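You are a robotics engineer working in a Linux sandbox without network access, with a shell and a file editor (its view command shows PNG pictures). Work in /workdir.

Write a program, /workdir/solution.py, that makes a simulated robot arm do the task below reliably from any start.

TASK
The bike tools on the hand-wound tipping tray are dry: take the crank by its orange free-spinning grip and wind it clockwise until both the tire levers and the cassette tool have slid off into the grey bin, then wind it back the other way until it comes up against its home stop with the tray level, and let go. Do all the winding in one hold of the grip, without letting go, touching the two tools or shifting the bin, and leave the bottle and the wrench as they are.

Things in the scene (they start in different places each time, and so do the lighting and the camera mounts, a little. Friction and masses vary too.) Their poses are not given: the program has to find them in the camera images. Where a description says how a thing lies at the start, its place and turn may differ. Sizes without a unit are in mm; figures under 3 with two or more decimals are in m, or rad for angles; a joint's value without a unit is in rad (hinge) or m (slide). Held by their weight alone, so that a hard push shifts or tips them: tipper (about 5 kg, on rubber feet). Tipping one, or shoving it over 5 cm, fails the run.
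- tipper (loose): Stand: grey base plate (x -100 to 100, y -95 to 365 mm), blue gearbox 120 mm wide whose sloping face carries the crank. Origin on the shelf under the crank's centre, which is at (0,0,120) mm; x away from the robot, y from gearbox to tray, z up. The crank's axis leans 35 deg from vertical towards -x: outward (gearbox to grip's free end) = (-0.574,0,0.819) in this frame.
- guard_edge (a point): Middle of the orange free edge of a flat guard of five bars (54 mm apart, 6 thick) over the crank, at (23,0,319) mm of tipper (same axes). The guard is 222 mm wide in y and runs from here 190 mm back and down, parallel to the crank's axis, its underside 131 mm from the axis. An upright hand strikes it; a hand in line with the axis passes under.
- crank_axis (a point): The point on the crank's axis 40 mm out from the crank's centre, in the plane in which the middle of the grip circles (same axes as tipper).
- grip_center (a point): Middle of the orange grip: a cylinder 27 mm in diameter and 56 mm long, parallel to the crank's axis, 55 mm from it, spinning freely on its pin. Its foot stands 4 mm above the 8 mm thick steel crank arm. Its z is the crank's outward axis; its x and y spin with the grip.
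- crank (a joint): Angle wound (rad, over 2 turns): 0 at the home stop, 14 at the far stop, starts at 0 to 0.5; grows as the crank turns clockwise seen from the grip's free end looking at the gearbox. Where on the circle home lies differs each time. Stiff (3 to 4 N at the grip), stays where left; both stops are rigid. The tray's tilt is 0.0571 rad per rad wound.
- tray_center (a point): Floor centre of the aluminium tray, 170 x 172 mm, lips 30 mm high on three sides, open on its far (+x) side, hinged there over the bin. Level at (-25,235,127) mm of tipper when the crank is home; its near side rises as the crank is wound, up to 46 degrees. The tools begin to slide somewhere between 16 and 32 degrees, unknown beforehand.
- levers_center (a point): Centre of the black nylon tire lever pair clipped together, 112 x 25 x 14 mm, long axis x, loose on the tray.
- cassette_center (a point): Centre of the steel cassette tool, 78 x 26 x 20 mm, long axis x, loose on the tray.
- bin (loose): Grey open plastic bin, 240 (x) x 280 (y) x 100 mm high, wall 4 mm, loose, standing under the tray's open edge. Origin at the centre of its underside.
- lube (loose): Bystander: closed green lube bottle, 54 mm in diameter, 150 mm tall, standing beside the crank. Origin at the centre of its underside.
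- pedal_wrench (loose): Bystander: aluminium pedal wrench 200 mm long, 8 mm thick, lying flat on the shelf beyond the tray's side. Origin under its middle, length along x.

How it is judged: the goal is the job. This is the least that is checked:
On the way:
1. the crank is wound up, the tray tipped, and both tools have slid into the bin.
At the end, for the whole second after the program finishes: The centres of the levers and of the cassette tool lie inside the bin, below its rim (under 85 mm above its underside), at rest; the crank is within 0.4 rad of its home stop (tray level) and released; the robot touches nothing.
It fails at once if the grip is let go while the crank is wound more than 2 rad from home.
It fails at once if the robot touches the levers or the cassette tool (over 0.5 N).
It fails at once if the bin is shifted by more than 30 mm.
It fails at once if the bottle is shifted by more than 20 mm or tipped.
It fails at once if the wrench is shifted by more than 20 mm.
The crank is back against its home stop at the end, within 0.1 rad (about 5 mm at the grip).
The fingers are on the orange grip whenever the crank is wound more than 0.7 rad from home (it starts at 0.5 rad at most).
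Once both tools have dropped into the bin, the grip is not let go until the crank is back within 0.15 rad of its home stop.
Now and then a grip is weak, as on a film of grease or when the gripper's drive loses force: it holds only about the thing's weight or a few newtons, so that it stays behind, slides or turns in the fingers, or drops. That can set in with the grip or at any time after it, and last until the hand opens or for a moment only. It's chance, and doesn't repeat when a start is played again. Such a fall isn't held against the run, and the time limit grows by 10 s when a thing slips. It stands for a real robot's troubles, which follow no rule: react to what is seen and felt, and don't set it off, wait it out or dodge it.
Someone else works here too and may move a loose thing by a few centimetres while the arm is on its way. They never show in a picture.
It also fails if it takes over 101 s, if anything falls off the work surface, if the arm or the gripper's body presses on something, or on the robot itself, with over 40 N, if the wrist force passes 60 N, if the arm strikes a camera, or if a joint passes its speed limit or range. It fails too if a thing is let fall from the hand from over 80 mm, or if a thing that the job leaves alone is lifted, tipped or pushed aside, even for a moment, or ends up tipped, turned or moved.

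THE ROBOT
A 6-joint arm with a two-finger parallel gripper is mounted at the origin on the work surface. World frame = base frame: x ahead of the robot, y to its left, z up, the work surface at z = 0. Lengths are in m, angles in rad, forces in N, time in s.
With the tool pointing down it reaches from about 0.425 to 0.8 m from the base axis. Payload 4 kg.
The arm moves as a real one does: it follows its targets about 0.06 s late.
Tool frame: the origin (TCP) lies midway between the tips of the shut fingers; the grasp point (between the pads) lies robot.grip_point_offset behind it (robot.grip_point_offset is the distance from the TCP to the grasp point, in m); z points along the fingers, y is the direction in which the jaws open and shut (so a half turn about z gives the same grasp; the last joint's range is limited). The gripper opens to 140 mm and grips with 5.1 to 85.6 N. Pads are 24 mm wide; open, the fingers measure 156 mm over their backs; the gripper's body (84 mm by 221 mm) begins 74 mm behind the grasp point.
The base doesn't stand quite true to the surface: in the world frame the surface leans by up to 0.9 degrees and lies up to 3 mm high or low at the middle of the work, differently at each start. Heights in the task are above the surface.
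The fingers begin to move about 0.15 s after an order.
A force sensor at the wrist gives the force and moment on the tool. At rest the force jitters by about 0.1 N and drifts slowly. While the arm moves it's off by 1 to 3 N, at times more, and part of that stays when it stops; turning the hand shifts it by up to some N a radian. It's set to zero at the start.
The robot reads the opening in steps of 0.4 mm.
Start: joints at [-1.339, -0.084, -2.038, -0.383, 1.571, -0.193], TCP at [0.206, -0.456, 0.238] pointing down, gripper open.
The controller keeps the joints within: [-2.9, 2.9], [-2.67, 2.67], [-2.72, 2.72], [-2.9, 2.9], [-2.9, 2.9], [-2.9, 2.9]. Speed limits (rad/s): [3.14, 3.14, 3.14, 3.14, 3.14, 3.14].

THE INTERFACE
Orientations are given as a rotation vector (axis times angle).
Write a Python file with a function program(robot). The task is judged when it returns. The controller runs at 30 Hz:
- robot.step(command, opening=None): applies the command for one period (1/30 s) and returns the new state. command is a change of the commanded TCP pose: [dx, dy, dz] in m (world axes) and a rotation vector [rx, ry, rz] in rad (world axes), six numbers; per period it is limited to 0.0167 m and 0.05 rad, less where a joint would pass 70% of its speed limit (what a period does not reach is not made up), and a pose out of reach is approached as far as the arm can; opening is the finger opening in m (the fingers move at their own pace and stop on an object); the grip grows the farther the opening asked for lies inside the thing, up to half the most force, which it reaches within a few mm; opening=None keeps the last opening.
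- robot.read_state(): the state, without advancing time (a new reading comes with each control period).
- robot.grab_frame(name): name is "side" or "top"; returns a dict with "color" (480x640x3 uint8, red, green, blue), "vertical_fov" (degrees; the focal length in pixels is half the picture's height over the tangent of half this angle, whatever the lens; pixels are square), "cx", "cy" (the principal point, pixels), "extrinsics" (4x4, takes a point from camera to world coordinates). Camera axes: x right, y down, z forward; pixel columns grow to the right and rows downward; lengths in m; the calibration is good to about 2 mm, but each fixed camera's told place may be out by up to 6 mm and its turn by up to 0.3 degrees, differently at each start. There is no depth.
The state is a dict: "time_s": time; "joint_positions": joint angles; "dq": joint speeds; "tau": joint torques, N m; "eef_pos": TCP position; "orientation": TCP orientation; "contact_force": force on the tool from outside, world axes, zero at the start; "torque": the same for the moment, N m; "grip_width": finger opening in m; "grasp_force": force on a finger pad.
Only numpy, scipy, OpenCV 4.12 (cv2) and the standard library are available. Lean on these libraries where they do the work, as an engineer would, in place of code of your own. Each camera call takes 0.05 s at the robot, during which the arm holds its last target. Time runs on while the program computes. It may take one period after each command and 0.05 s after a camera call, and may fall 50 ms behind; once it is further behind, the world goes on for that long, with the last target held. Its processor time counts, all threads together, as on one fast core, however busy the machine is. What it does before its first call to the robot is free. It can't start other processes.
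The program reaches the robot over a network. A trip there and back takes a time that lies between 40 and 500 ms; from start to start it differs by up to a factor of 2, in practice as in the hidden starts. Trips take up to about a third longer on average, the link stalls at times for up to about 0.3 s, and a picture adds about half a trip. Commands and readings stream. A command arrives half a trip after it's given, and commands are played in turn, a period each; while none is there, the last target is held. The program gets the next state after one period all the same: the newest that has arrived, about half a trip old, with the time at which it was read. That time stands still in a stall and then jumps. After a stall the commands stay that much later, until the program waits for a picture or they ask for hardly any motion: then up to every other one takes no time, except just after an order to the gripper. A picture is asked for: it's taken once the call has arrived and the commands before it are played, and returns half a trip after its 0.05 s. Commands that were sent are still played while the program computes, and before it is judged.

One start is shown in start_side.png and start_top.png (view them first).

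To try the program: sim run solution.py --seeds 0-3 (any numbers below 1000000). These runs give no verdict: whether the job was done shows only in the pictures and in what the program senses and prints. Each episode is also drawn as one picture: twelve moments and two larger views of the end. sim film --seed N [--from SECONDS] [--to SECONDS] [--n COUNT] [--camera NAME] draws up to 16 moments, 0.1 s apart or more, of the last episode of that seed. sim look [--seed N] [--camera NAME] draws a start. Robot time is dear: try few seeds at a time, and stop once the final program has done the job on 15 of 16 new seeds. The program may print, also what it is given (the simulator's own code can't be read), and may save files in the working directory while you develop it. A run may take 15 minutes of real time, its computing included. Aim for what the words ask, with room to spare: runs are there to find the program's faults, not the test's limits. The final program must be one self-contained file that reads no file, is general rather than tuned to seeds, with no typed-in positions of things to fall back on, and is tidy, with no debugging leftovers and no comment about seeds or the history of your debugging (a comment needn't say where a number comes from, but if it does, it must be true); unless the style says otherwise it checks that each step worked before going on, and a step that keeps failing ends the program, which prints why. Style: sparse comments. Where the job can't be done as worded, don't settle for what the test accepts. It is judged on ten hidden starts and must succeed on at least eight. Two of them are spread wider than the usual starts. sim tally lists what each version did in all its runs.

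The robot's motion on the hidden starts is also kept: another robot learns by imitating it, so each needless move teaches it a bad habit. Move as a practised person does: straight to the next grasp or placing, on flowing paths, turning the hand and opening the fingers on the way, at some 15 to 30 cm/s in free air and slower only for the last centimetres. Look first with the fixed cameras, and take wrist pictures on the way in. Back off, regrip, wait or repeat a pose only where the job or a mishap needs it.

View /workdir/start_side.png

View /workdir/start_top.png

```bash
cd /workdir; ls -la; sim --help; sim run --help; sim look --help; sim film --help; nproc; python -c "import numpy,scipy,cv2;print(numpy.__version__,scipy.__version__,cv2.__version__)"; python -V
```

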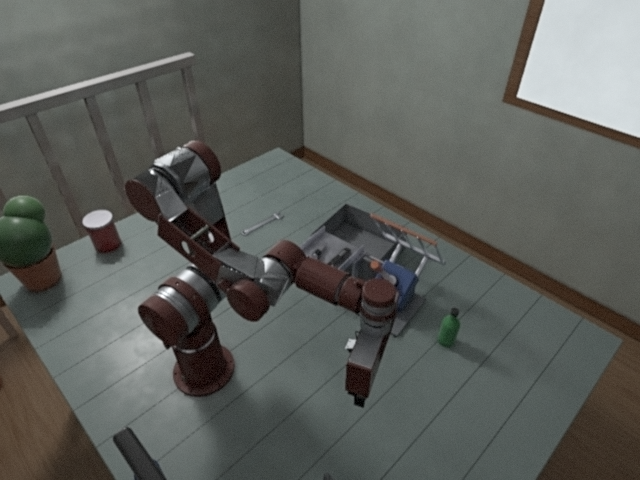

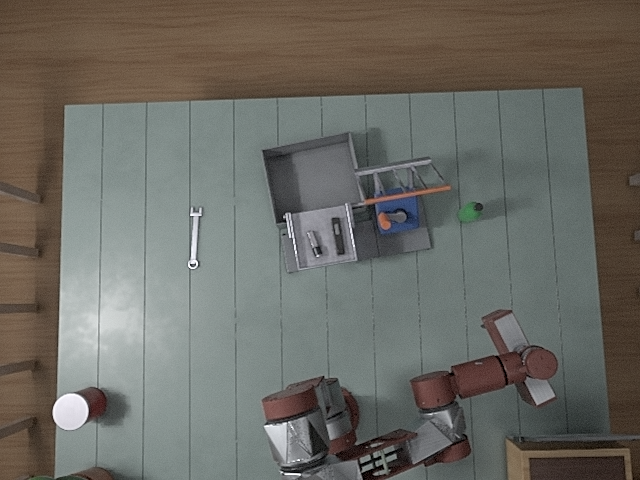

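```text
total 856
drwxr-xr-x  3 agent agent   4096 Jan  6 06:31 .
drwxr-xr-x 23 root  root    4096 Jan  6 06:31 ..
drwxr-xr-x  2 agent agent   4096 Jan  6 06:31 pics
-rw-r--r--  1 agent agent 416111 Jan  1  1970 start_side.png
-rw-r--r--  1 agent agent 444095 Jan  1  1970 start_top.png
usage: sim [-h] {run,look,film,tally} ...

positional arguments:
  {run,look,film,tally}

options:
  -h, --help            show this help message and exit
usage: sim run [-h] [--seeds SEEDS] [--film] program

positional arguments:
  program

options:
  -h, --help     show this help message and exit
  --seeds SEEDS
  --film
usage: sim look [-h] [--seed SEED] [--camera CAMERA]

options:
  -h, --help       show this help message and exit
  --seed SEED
  --camera CAMERA
usage: sim film [-h] [--seed SEED] [--from START] [--to STOP] [--n N]
                [--camera CAMERA]

options:
  -h, --help       show this help message and exit
  --seed SEED
  --from START
  --to STOP
  --n N
  --camera CAMERA
4
2.3.5 1.16.1 4.12.0
Python 3.13.15
```

```bash
cd /workdir; mkdir -p data; cat > probe.py <<'E'
import numpy as np, pickle, time, os
def program(robot):
    s=robot.read_state()
    d={'s':s,'off':robot.grip_point_offset}
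    for n in ('top','side'):
        d[n]=[robot.grab_frame(n) for _ in range(2)]
    k=len([f for f in os.listdir('data') if f.startswith('p')])
    tag=int(abs(d['top'][0]['extrinsics'][0][3])*1e6)
    pickle.dump(d,open(f'data/p{tag}.pkl','wb'))
    print(tag,s,robot.grip_point_offset,[a for a in dir(robot) if a[0]!='_'])
    for n in ('top','side'):
        print({k:v for k,v in d[n][0].items() if k!='color'})
    print(robot.read_state()['time_s'])
E
sim run probe.py --seeds 0-1; ls data pics; sim tally
```

```text
seed 0: ran (2.06 s)
  peaks (forces smoothed over 0.04 s; joint_speed as a share of its limit): {'wrist_N': 0.08, 'joint_speed': 0.0}
  printed:
    334546 {'time_s': 0.0, 'joint_positions': array([-1.3384198 , -0.08378208, -2.04725063, -0.37856433,  1.5708317 ,
           -0.19250767]), 'dq': array([-5.07707527e-04, -1.70049307e-04, -1.26152476e-03, -1.00399063e-03,
           -2.29097078e-03, -8.12209086e-05]), 'tau': array([-1.39720732e-01, -2.58339735e+01,  2.58171225e+01, -6.08952575e+00,
           -6.03704327e-03,  1.71651742e-03]), 'eef_pos': array([ 0.20501244, -0.45087715,  0.23260272]), 'orientation': array([-2.63161754,  1.69778067,  0.01589099]), 'contact_force': array([0., 0., 0.]), 'torque': array([-8.35643365e-05, -1.17577691e-03,  7.11239682e-04]), 'grasp_force': 0.0, 'grip_width': 0.140624} 0.0115 ['Unreachable', 'grab_frame', 'grip_point_offset', 'read_state', 'step']
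    {'vertical_fov': 48.54044392071793, 'cx': 322.9588728801526, 'cy': 242.20308887249112, 'extrinsics': array([[-0.00733676, -0.99275878,  0.11990067,  0.33454601],
           [-0.99994675,  0.00815379,  0.00632511, -0.03613087],
           [-0.00725695, -0.11984788, -0.99276574,  1.67692885],
           [ 0.        ,  0.        ,  0.        ,  1.        ]])}
    {'vertical_fov': 55.292162781533996, 'cx': 325.51200611382313, 'cy': 242.35380674881114, 'extrinsics': array([[ 7.08739561e-01, -4.58121234e-01,  5.36482218e-01,
            -2.81117078e-01],
           [-7.05470219e-01, -4.60321536e-01,  5.38902453e-01,
            -8.24180929e-01],
           [ 7.16615172e-05, -7.60413715e-01, -6.49438971e-01,
             1.15697371e+00],
           [ 0.00000000e+00,  0.00000000e+00,  0.00000000e+00,
             1.00000000e+00]])}
    0.7167
seed 1: ran (1.99 s, 0.06 s of it while the program computed)
  peaks (forces smoothed over 0.04 s; joint_speed as a share of its limit): {'wrist_N': 0.12, 'joint_speed': 0.0}
  printed:
    337683 {'time_s': 0.0, 'joint_positions': array([-1.33856895, -0.08372596, -2.04721596, -0.37858718,  1.57076474,
           -0.19249943]), 'dq': array([-0.00220499,  0.00036442, -0.00145783, -0.00115359,  0.0005005 ,
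            0.00119528]), 'tau': array([ 2.65100858e-01, -2.64288934e+01,  2.57513466e+01, -6.07640866e+00,
            2.23493007e-02,  4.04228296e-03]), 'eef_pos': array([ 0.20493177, -0.45092676,  0.23259831]), 'orientation': array([-2.6315248 ,  1.69801326,  0.01596124]), 'contact_force': array([0., 0., 0.]), 'torque': array([0.01362792, 0.00908476, 0.00513515]), 'grasp_force': 0.0, 'grip_width': 0.140624} 0.0115 ['Unreachable', 'grab_frame', 'grip_point_offset', 'read_state', 'step']
    {'vertical_fov': 48.54044392071793, 'cx': 322.9588728801526, 'cy': 242.20308887249112, 'extrinsics': array([[-2.00871153e-02, -9.93203592e-01,  1.14643505e-01,
             3.37683230e-01],
           [-9.99793032e-01,  2.03243814e-02,  9.00973173e-04,
            -1.01624885e-02],
           [-3.22490812e-03, -1.14601680e-01, -9.93406289e-01,
             1.69748178e+00],
           [ 0.00000000e+00,  0.00000000e+00,  0.00000000e+00,
             1.00000000e+00]])}
    {'vertical_fov': 55.292162781533996, 'cx': 325.51200611382313, 'cy': 242.35380674881114, 'extrinsics': array([[ 0.69075171, -0.49738981,  0.52484803, -0.26718535],
           [-0.72253849, -0.44638492,  0.52790022, -0.7991956 ],
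           [-0.02828794, -0.74387088, -0.66772442,  1.1854401 ],
           [ 0.        ,  0.        ,  0.        ,  1.        ]])}
    0.6583
2 run
data:
p334546.pkl
p337683.pkl

pics:
version 1, probe.py: 2 runs, on seeds 0-1; peak wrist force 0 N, highest fall 0 mm, largest shift of a thing to be left alone 0 mm
The program as it stands hasn't run.
```

```bash
cd /workdir; for s in 2 3 4 5; do sim look --seed $s; done; ls pics; cat > v.py <<'E'
import pickle,cv2,glob,numpy as np
rows=[]
for f in sorted(glob.glob('data/p*.pkl')):
    d=pickle.load(open(f,'rb'))
    a=d['top'][0]['color'][100:300,240:500];b=d['side'][0]['color'][170:370,250:510]
    rows.append(np.hstack([cv2.resize(x,None,fx=3.5,fy=3.5,interpolation=cv2.INTER_CUBIC) for x in (a,b)]))
cv2.imwrite('z.png',np.vstack(rows)[...,::-1])
E
python v.py
```

View /workdir/z.png

```text
picture: /workdir/pics/look_1.png
picture: /workdir/pics/look_2.png
picture: /workdir/pics/look_3.png
picture: /workdir/pics/look_4.png
look_1.png
look_2.png
look_3.png
look_4.png
```

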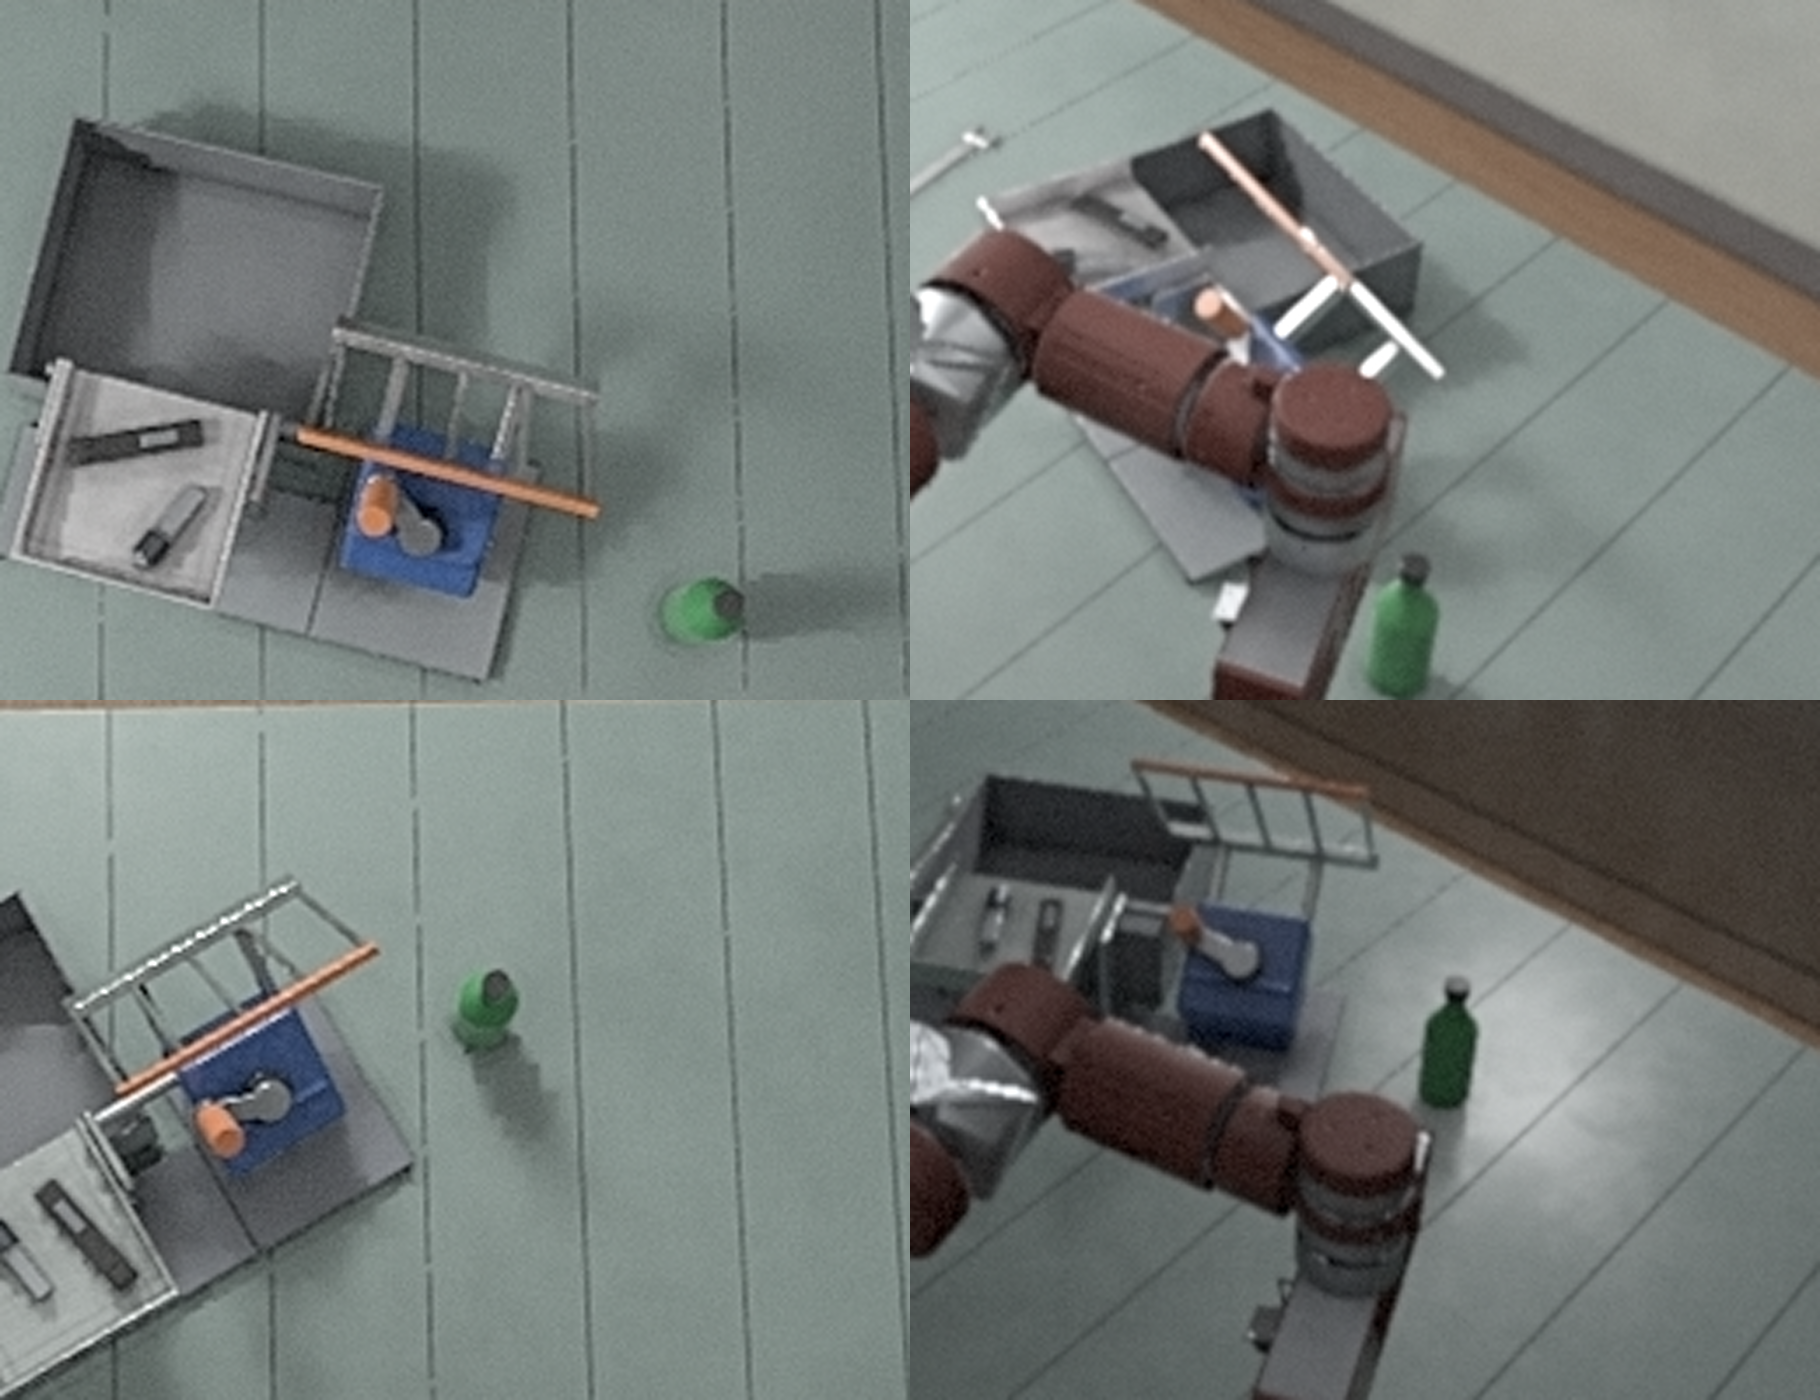

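```bash
cd /workdir; for s in 6 7 8 9 10 11 12 13; do sim look --seed $s --camera top; done; python -c "
import cv2,numpy as np
print(cv2.imread('pics/look_1.png').shape,cv2.imread('pics/look_5.png').shape)
im=[cv2.imread(f'pics/look_{i}.png') for i in range(5,13)]
cv2.imwrite('z.png',np.vstack([np.hstack([cv2.resize(i,(640,480))[40:400,80:600] for i in im[k:k+4]]) for k in (0,4)]))"
```

View /workdir/z.png

View /workdir/pics/look_1.png

```text
picture: /workdir/pics/look_5.png
picture: /workdir/pics/look_6.png
picture: /workdir/pics/look_7.png
picture: /workdir/pics/look_8.png
picture: /workdir/pics/look_9.png
picture: /workdir/pics/look_10.png
picture: /workdir/pics/look_11.png
picture: /workdir/pics/look_12.png
(480, 640, 3) (480, 640, 3)
```

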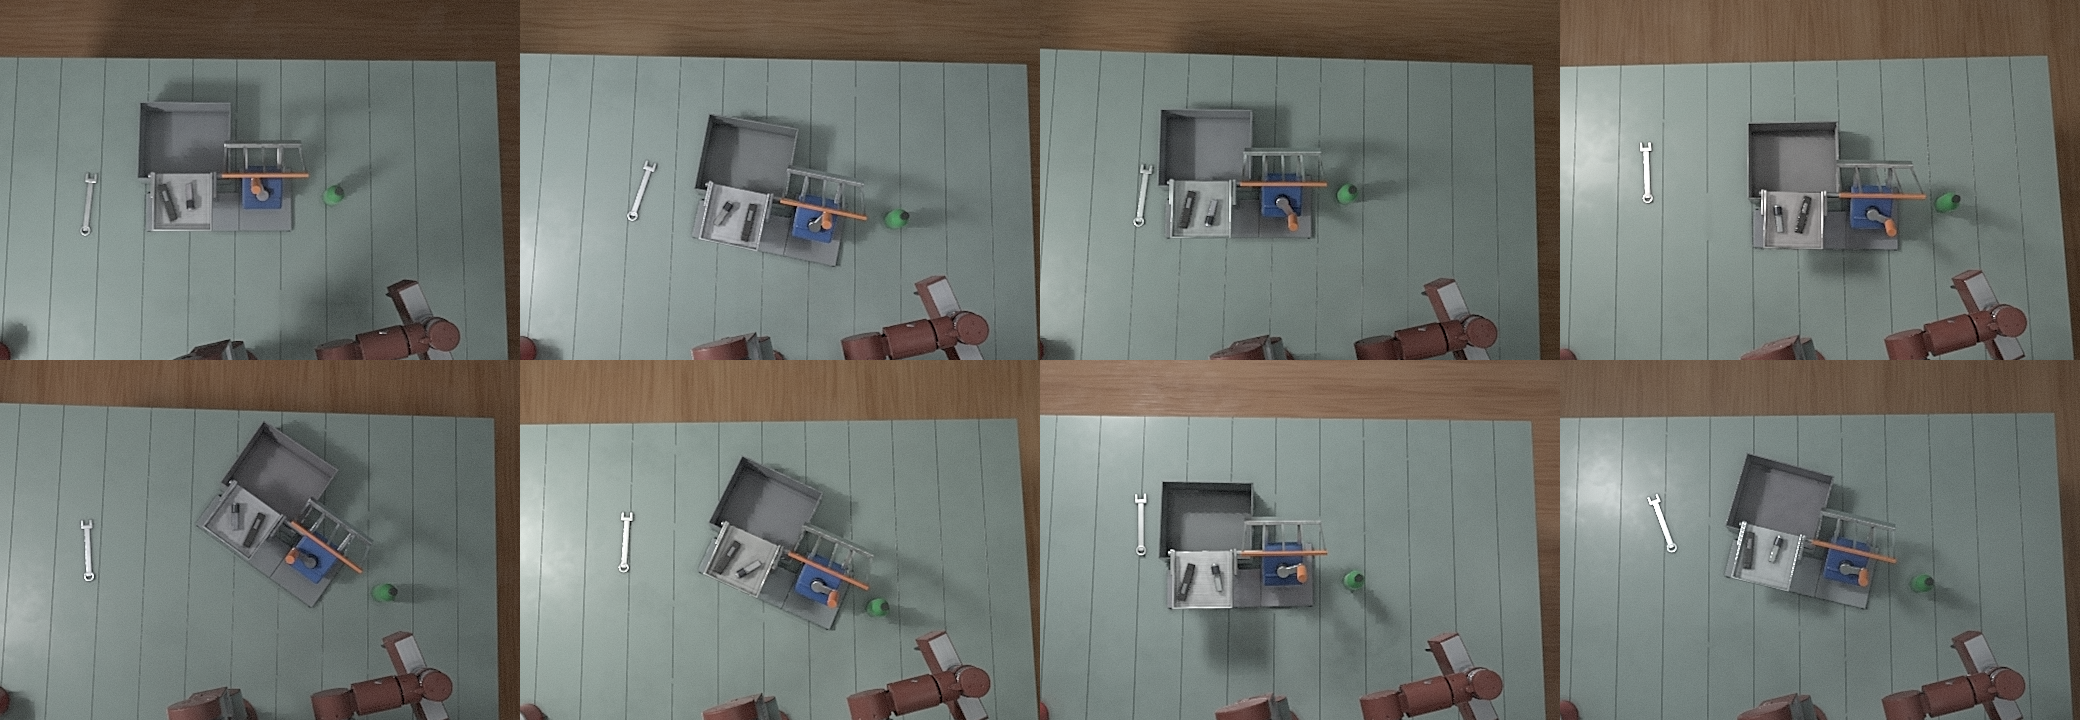

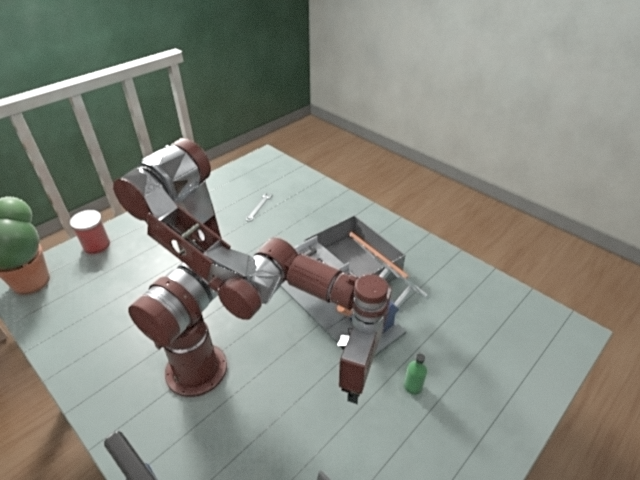

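```bash
cd /workdir; mkdir -p looks; for s in $(seq 100 147); do p=$(sim look --seed $s --camera top | awk '{print $2}'); mv $p looks/$s.png; done; cat > v2.py <<'E'
import cv2,numpy as np,glob
T=[];O=[]
for f in sorted(glob.glob('looks/*.png')):
    im=cv2.imread(f);a=cv2.GaussianBlur(im,(0,0),1).astype(float)
    b=(a[...,0]-np.maximum(a[...,2],a[...,1]))/(a.sum(2)+30)>0.1
    n,l,st,c=cv2.connectedComponentsWithStats(b.astype('u1'));k=1+st[1:,4].argmax();x,y=c[k].astype(int)
    T.append(cv2.resize(im[y-45:y+35,x-45:x+55],None,fx=2.5,fy=2.5,interpolation=cv2.INTER_CUBIC))
    print(f,x,y,sorted(st[1:,4])[-2:],end='; ')
cv2.imwrite('z.png',np.vstack([np.hstack(T[k:k+8]) for k in range(0,48,8)]))
E
python v2.py
```

View /workdir/z.png

```text
looks/100.png 339 262 [np.int32(1)]; looks/101.png 379 202 [np.int32(1), np.int32(840)]; looks/102.png 358 224 [np.int32(734)]; looks/103.png 386 268 [np.int32(105), np.int32(584)]; looks/104.png 370 224 [np.int32(795)]; looks/105.png 364 247 [np.int32(16), np.int32(626)]; looks/106.png 407 233 [np.int32(59), np.int32(661)]; looks/107.png 388 251 [np.int32(7), np.int32(714)]; looks/108.png 338 238 [np.int32(17), np.int32(841)]; looks/109.png 384 218 [np.int32(787)]; looks/110.png 341 253 [np.int32(51), np.int32(756)]; looks/111.png 345 243 [np.int32(63), np.int32(657)]; looks/112.png 386 238 [np.int32(836)]; looks/113.png 410 258 [np.int32(16), np.int32(648)]; looks/114.png 420 218 [np.int32(53), np.int32(675)]; looks/115.png 342 241 [np.int32(58), np.int32(704)]; looks/116.png 332 195 [np.int32(6), np.int32(294)]; looks/117.png 357 241 [np.int32(7), np.int32(871)]; looks/118.png 333 199 [np.int32(735)]; looks/119.png 395 210 [np.int32(4), np.int32(780)]; looks/120.png 413 224 [np.int32(72), np.int32(675)]; looks/121.png 356 244 [np.int32(8), np.int32(590)]; looks/122.png 386 222 [np.int32(778)]; looks/123.png 361 200 [np.int32(751)]; looks/124.png 368 204 [np.int32(42), np.int32(724)]; looks/125.png 345 190 [np.int32(722)];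 looks/126.png 353 223 [np.int32(560)]; looks/127.png 387 246 [np.int32(586)]; looks/128.png 341 211 [np.int32(22), np.int32(699)]; looks/129.png 414 261 [np.int32(86), np.int32(594)]; looks/130.png 412 245 [np.int32(14), np.int32(602)]; looks/131.png 387 225 [np.int32(815)]; looks/132.png 354 248 [np.int32(62), np.int32(695)]; looks/133.png 359 250 [np.int32(67), np.int32(552)]; looks/134.png 374 225 [np.int32(37), np.int32(50)]; looks/135.png 400 223 [np.int32(5), np.int32(711)]; looks/136.png 376 221 [np.int32(21), np.int32(820)]; looks/137.png 401 246 [np.int32(49), np.int32(734)]; looks/138.png 345 261 [np.int32(87), np.int32(274)]; looks/139.png 335 263 [np.int32(33), np.int32(469)]; looks/140.png 379 228 [np.int32(43), np.int32(843)]; looks/141.png 376 253 [np.int32(60), np.int32(665)]; looks/142.png 365 235 [np.int32(34), np.int32(359)]; looks/143.png 358 229 [np.int32(36), np.int32(588)]; looks/144.png 414 230 [np.int32(27), np.int32(386)]; looks/145.png 364 216 [np.int32(950)]; looks/146.png 337 221 [np.int32(551)]; looks/147.png 361 260 [np.int32(79), np.int32(694)];
```

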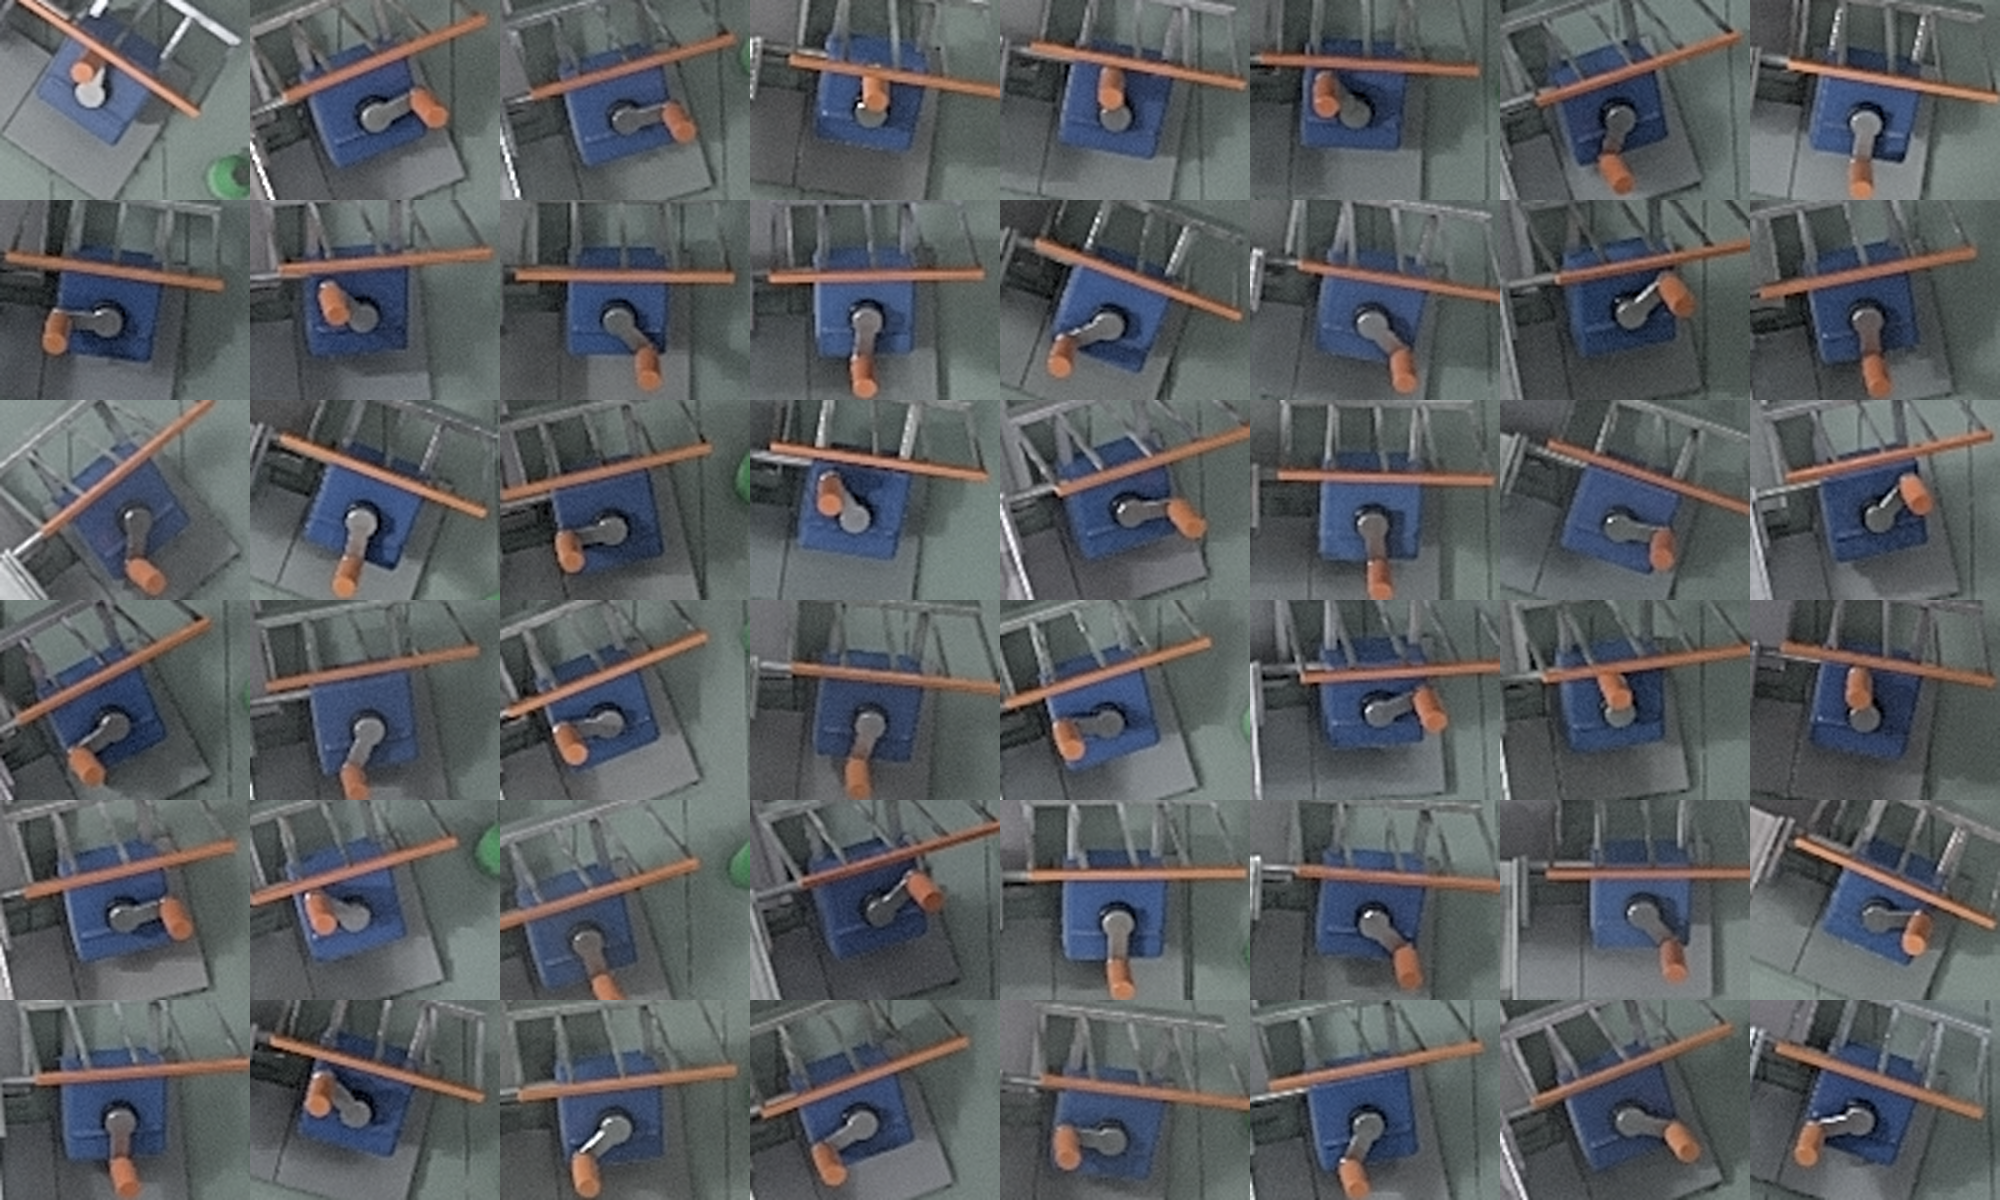

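```bash
cd /workdir; cat > probe2.py <<'E'
import numpy as np, pickle
from scipy.spatial.transform import Rotation as Ro, Slerp
def program(robot):
    s=robot.read_state(); log=[]; pics=[]
    P=s['eef_pos'].copy(); R=Ro.from_rotvec(s['orientation'])
    def go(p,r,T,op=None):
        nonlocal P,R
        p0=P.copy(); r0=R; w=(r*r0.inv()).as_rotvec(); n=int(T*30)
        for i in range(1,n+1):
            u=i/n; u=u*u*(3-2*u)
            q=p0+(np.array(p)-p0)*u; rr=Ro.from_rotvec(w*u)*r0
            st=robot.step(np.r_[q-P,(rr*R.inv()).as_rotvec()],op); P=q;R=rr
            log.append((P.copy(),R.as_rotvec(),st))
        for i in range(8): st=robot.step(np.zeros(6)); log.append((P.copy(),R.as_rotvec(),st))
        pics.append((robot.grab_frame('top'),robot.grab_frame('side'),st))
        print(P,st['eef_pos'],st['joint_positions'],st['contact_force'])
    D=Ro.from_rotvec([np.pi,0,0])
    go([0.6,-0.25,0.6],Ro.from_euler('y',-50,degrees=True)*D,2.5,0.027)
    H=Ro.from_euler('y',-90,degrees=True)*D
    go([0.62,-0.1,0.85],H,1.8)
    go([0.62,-0.1,0.85],H*Ro.from_euler('z',90,degrees=True),1.8,0.06)
    go([0.55,-0.1,0.9],Ro.from_euler('z',-25,degrees=True)*Ro.from_euler('y',-150,degrees=True)*D,3)
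    pickle.dump((log,pics),open('data/hand.pkl','wb'))
E
sim run probe2.py --seeds 2; python -c "
import pickle,cv2,numpy as np
log,p=pickle.load(open('data/hand.pkl','rb'))
cv2.imwrite('z.png',np.vstack([np.hstack([x[k]['color'] for x in p]) for k in (0,1)])[...,::-1])"
```

View /workdir/z.png

```text
seed 2: ran (13.32 s)
  peaks (forces smoothed over 0.04 s; joint_speed as a share of its limit): {'wrist_N': 2.21, 'joint_speed': 0.7}
  printed:
    [ 0.6  -0.25  0.6 ] [ 0.6002568  -0.25152911  0.60315757] [-0.76552213 -0.06886871 -1.63059987 -0.71075025  2.13329197 -0.54780728] [-0.21613136  0.03804288  0.10080908]
    [ 0.62 -0.1   0.85] [ 0.62001929 -0.10129686  0.85375772] [-0.53276175  0.1629054  -1.37246975 -1.54763994  2.1022319   0.00552785] [-0.34575105 -0.23665031 -0.04443646]
    [ 0.62 -0.1   0.85] [ 0.62038551 -0.10198789  0.85321316] [-0.52847072  0.15223226 -1.37605725 -1.52585725  2.08924695  1.56979338] [-0.33871508 -0.1999083  -0.1458061 ]
    [ 0.55 -0.1   0.9 ] [ 0.52169188 -0.10083477  0.88964334] [-3.45996769e-01  1.16731367e+00  6.39835780e-04 -2.17341219e+00
      1.51857713e+00 -4.34537459e-02] [-0.25643424  0.11297113  0.01345045]
seed 2 drawn, picture: /workdir/pics/film_3_2.png
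1 run
```

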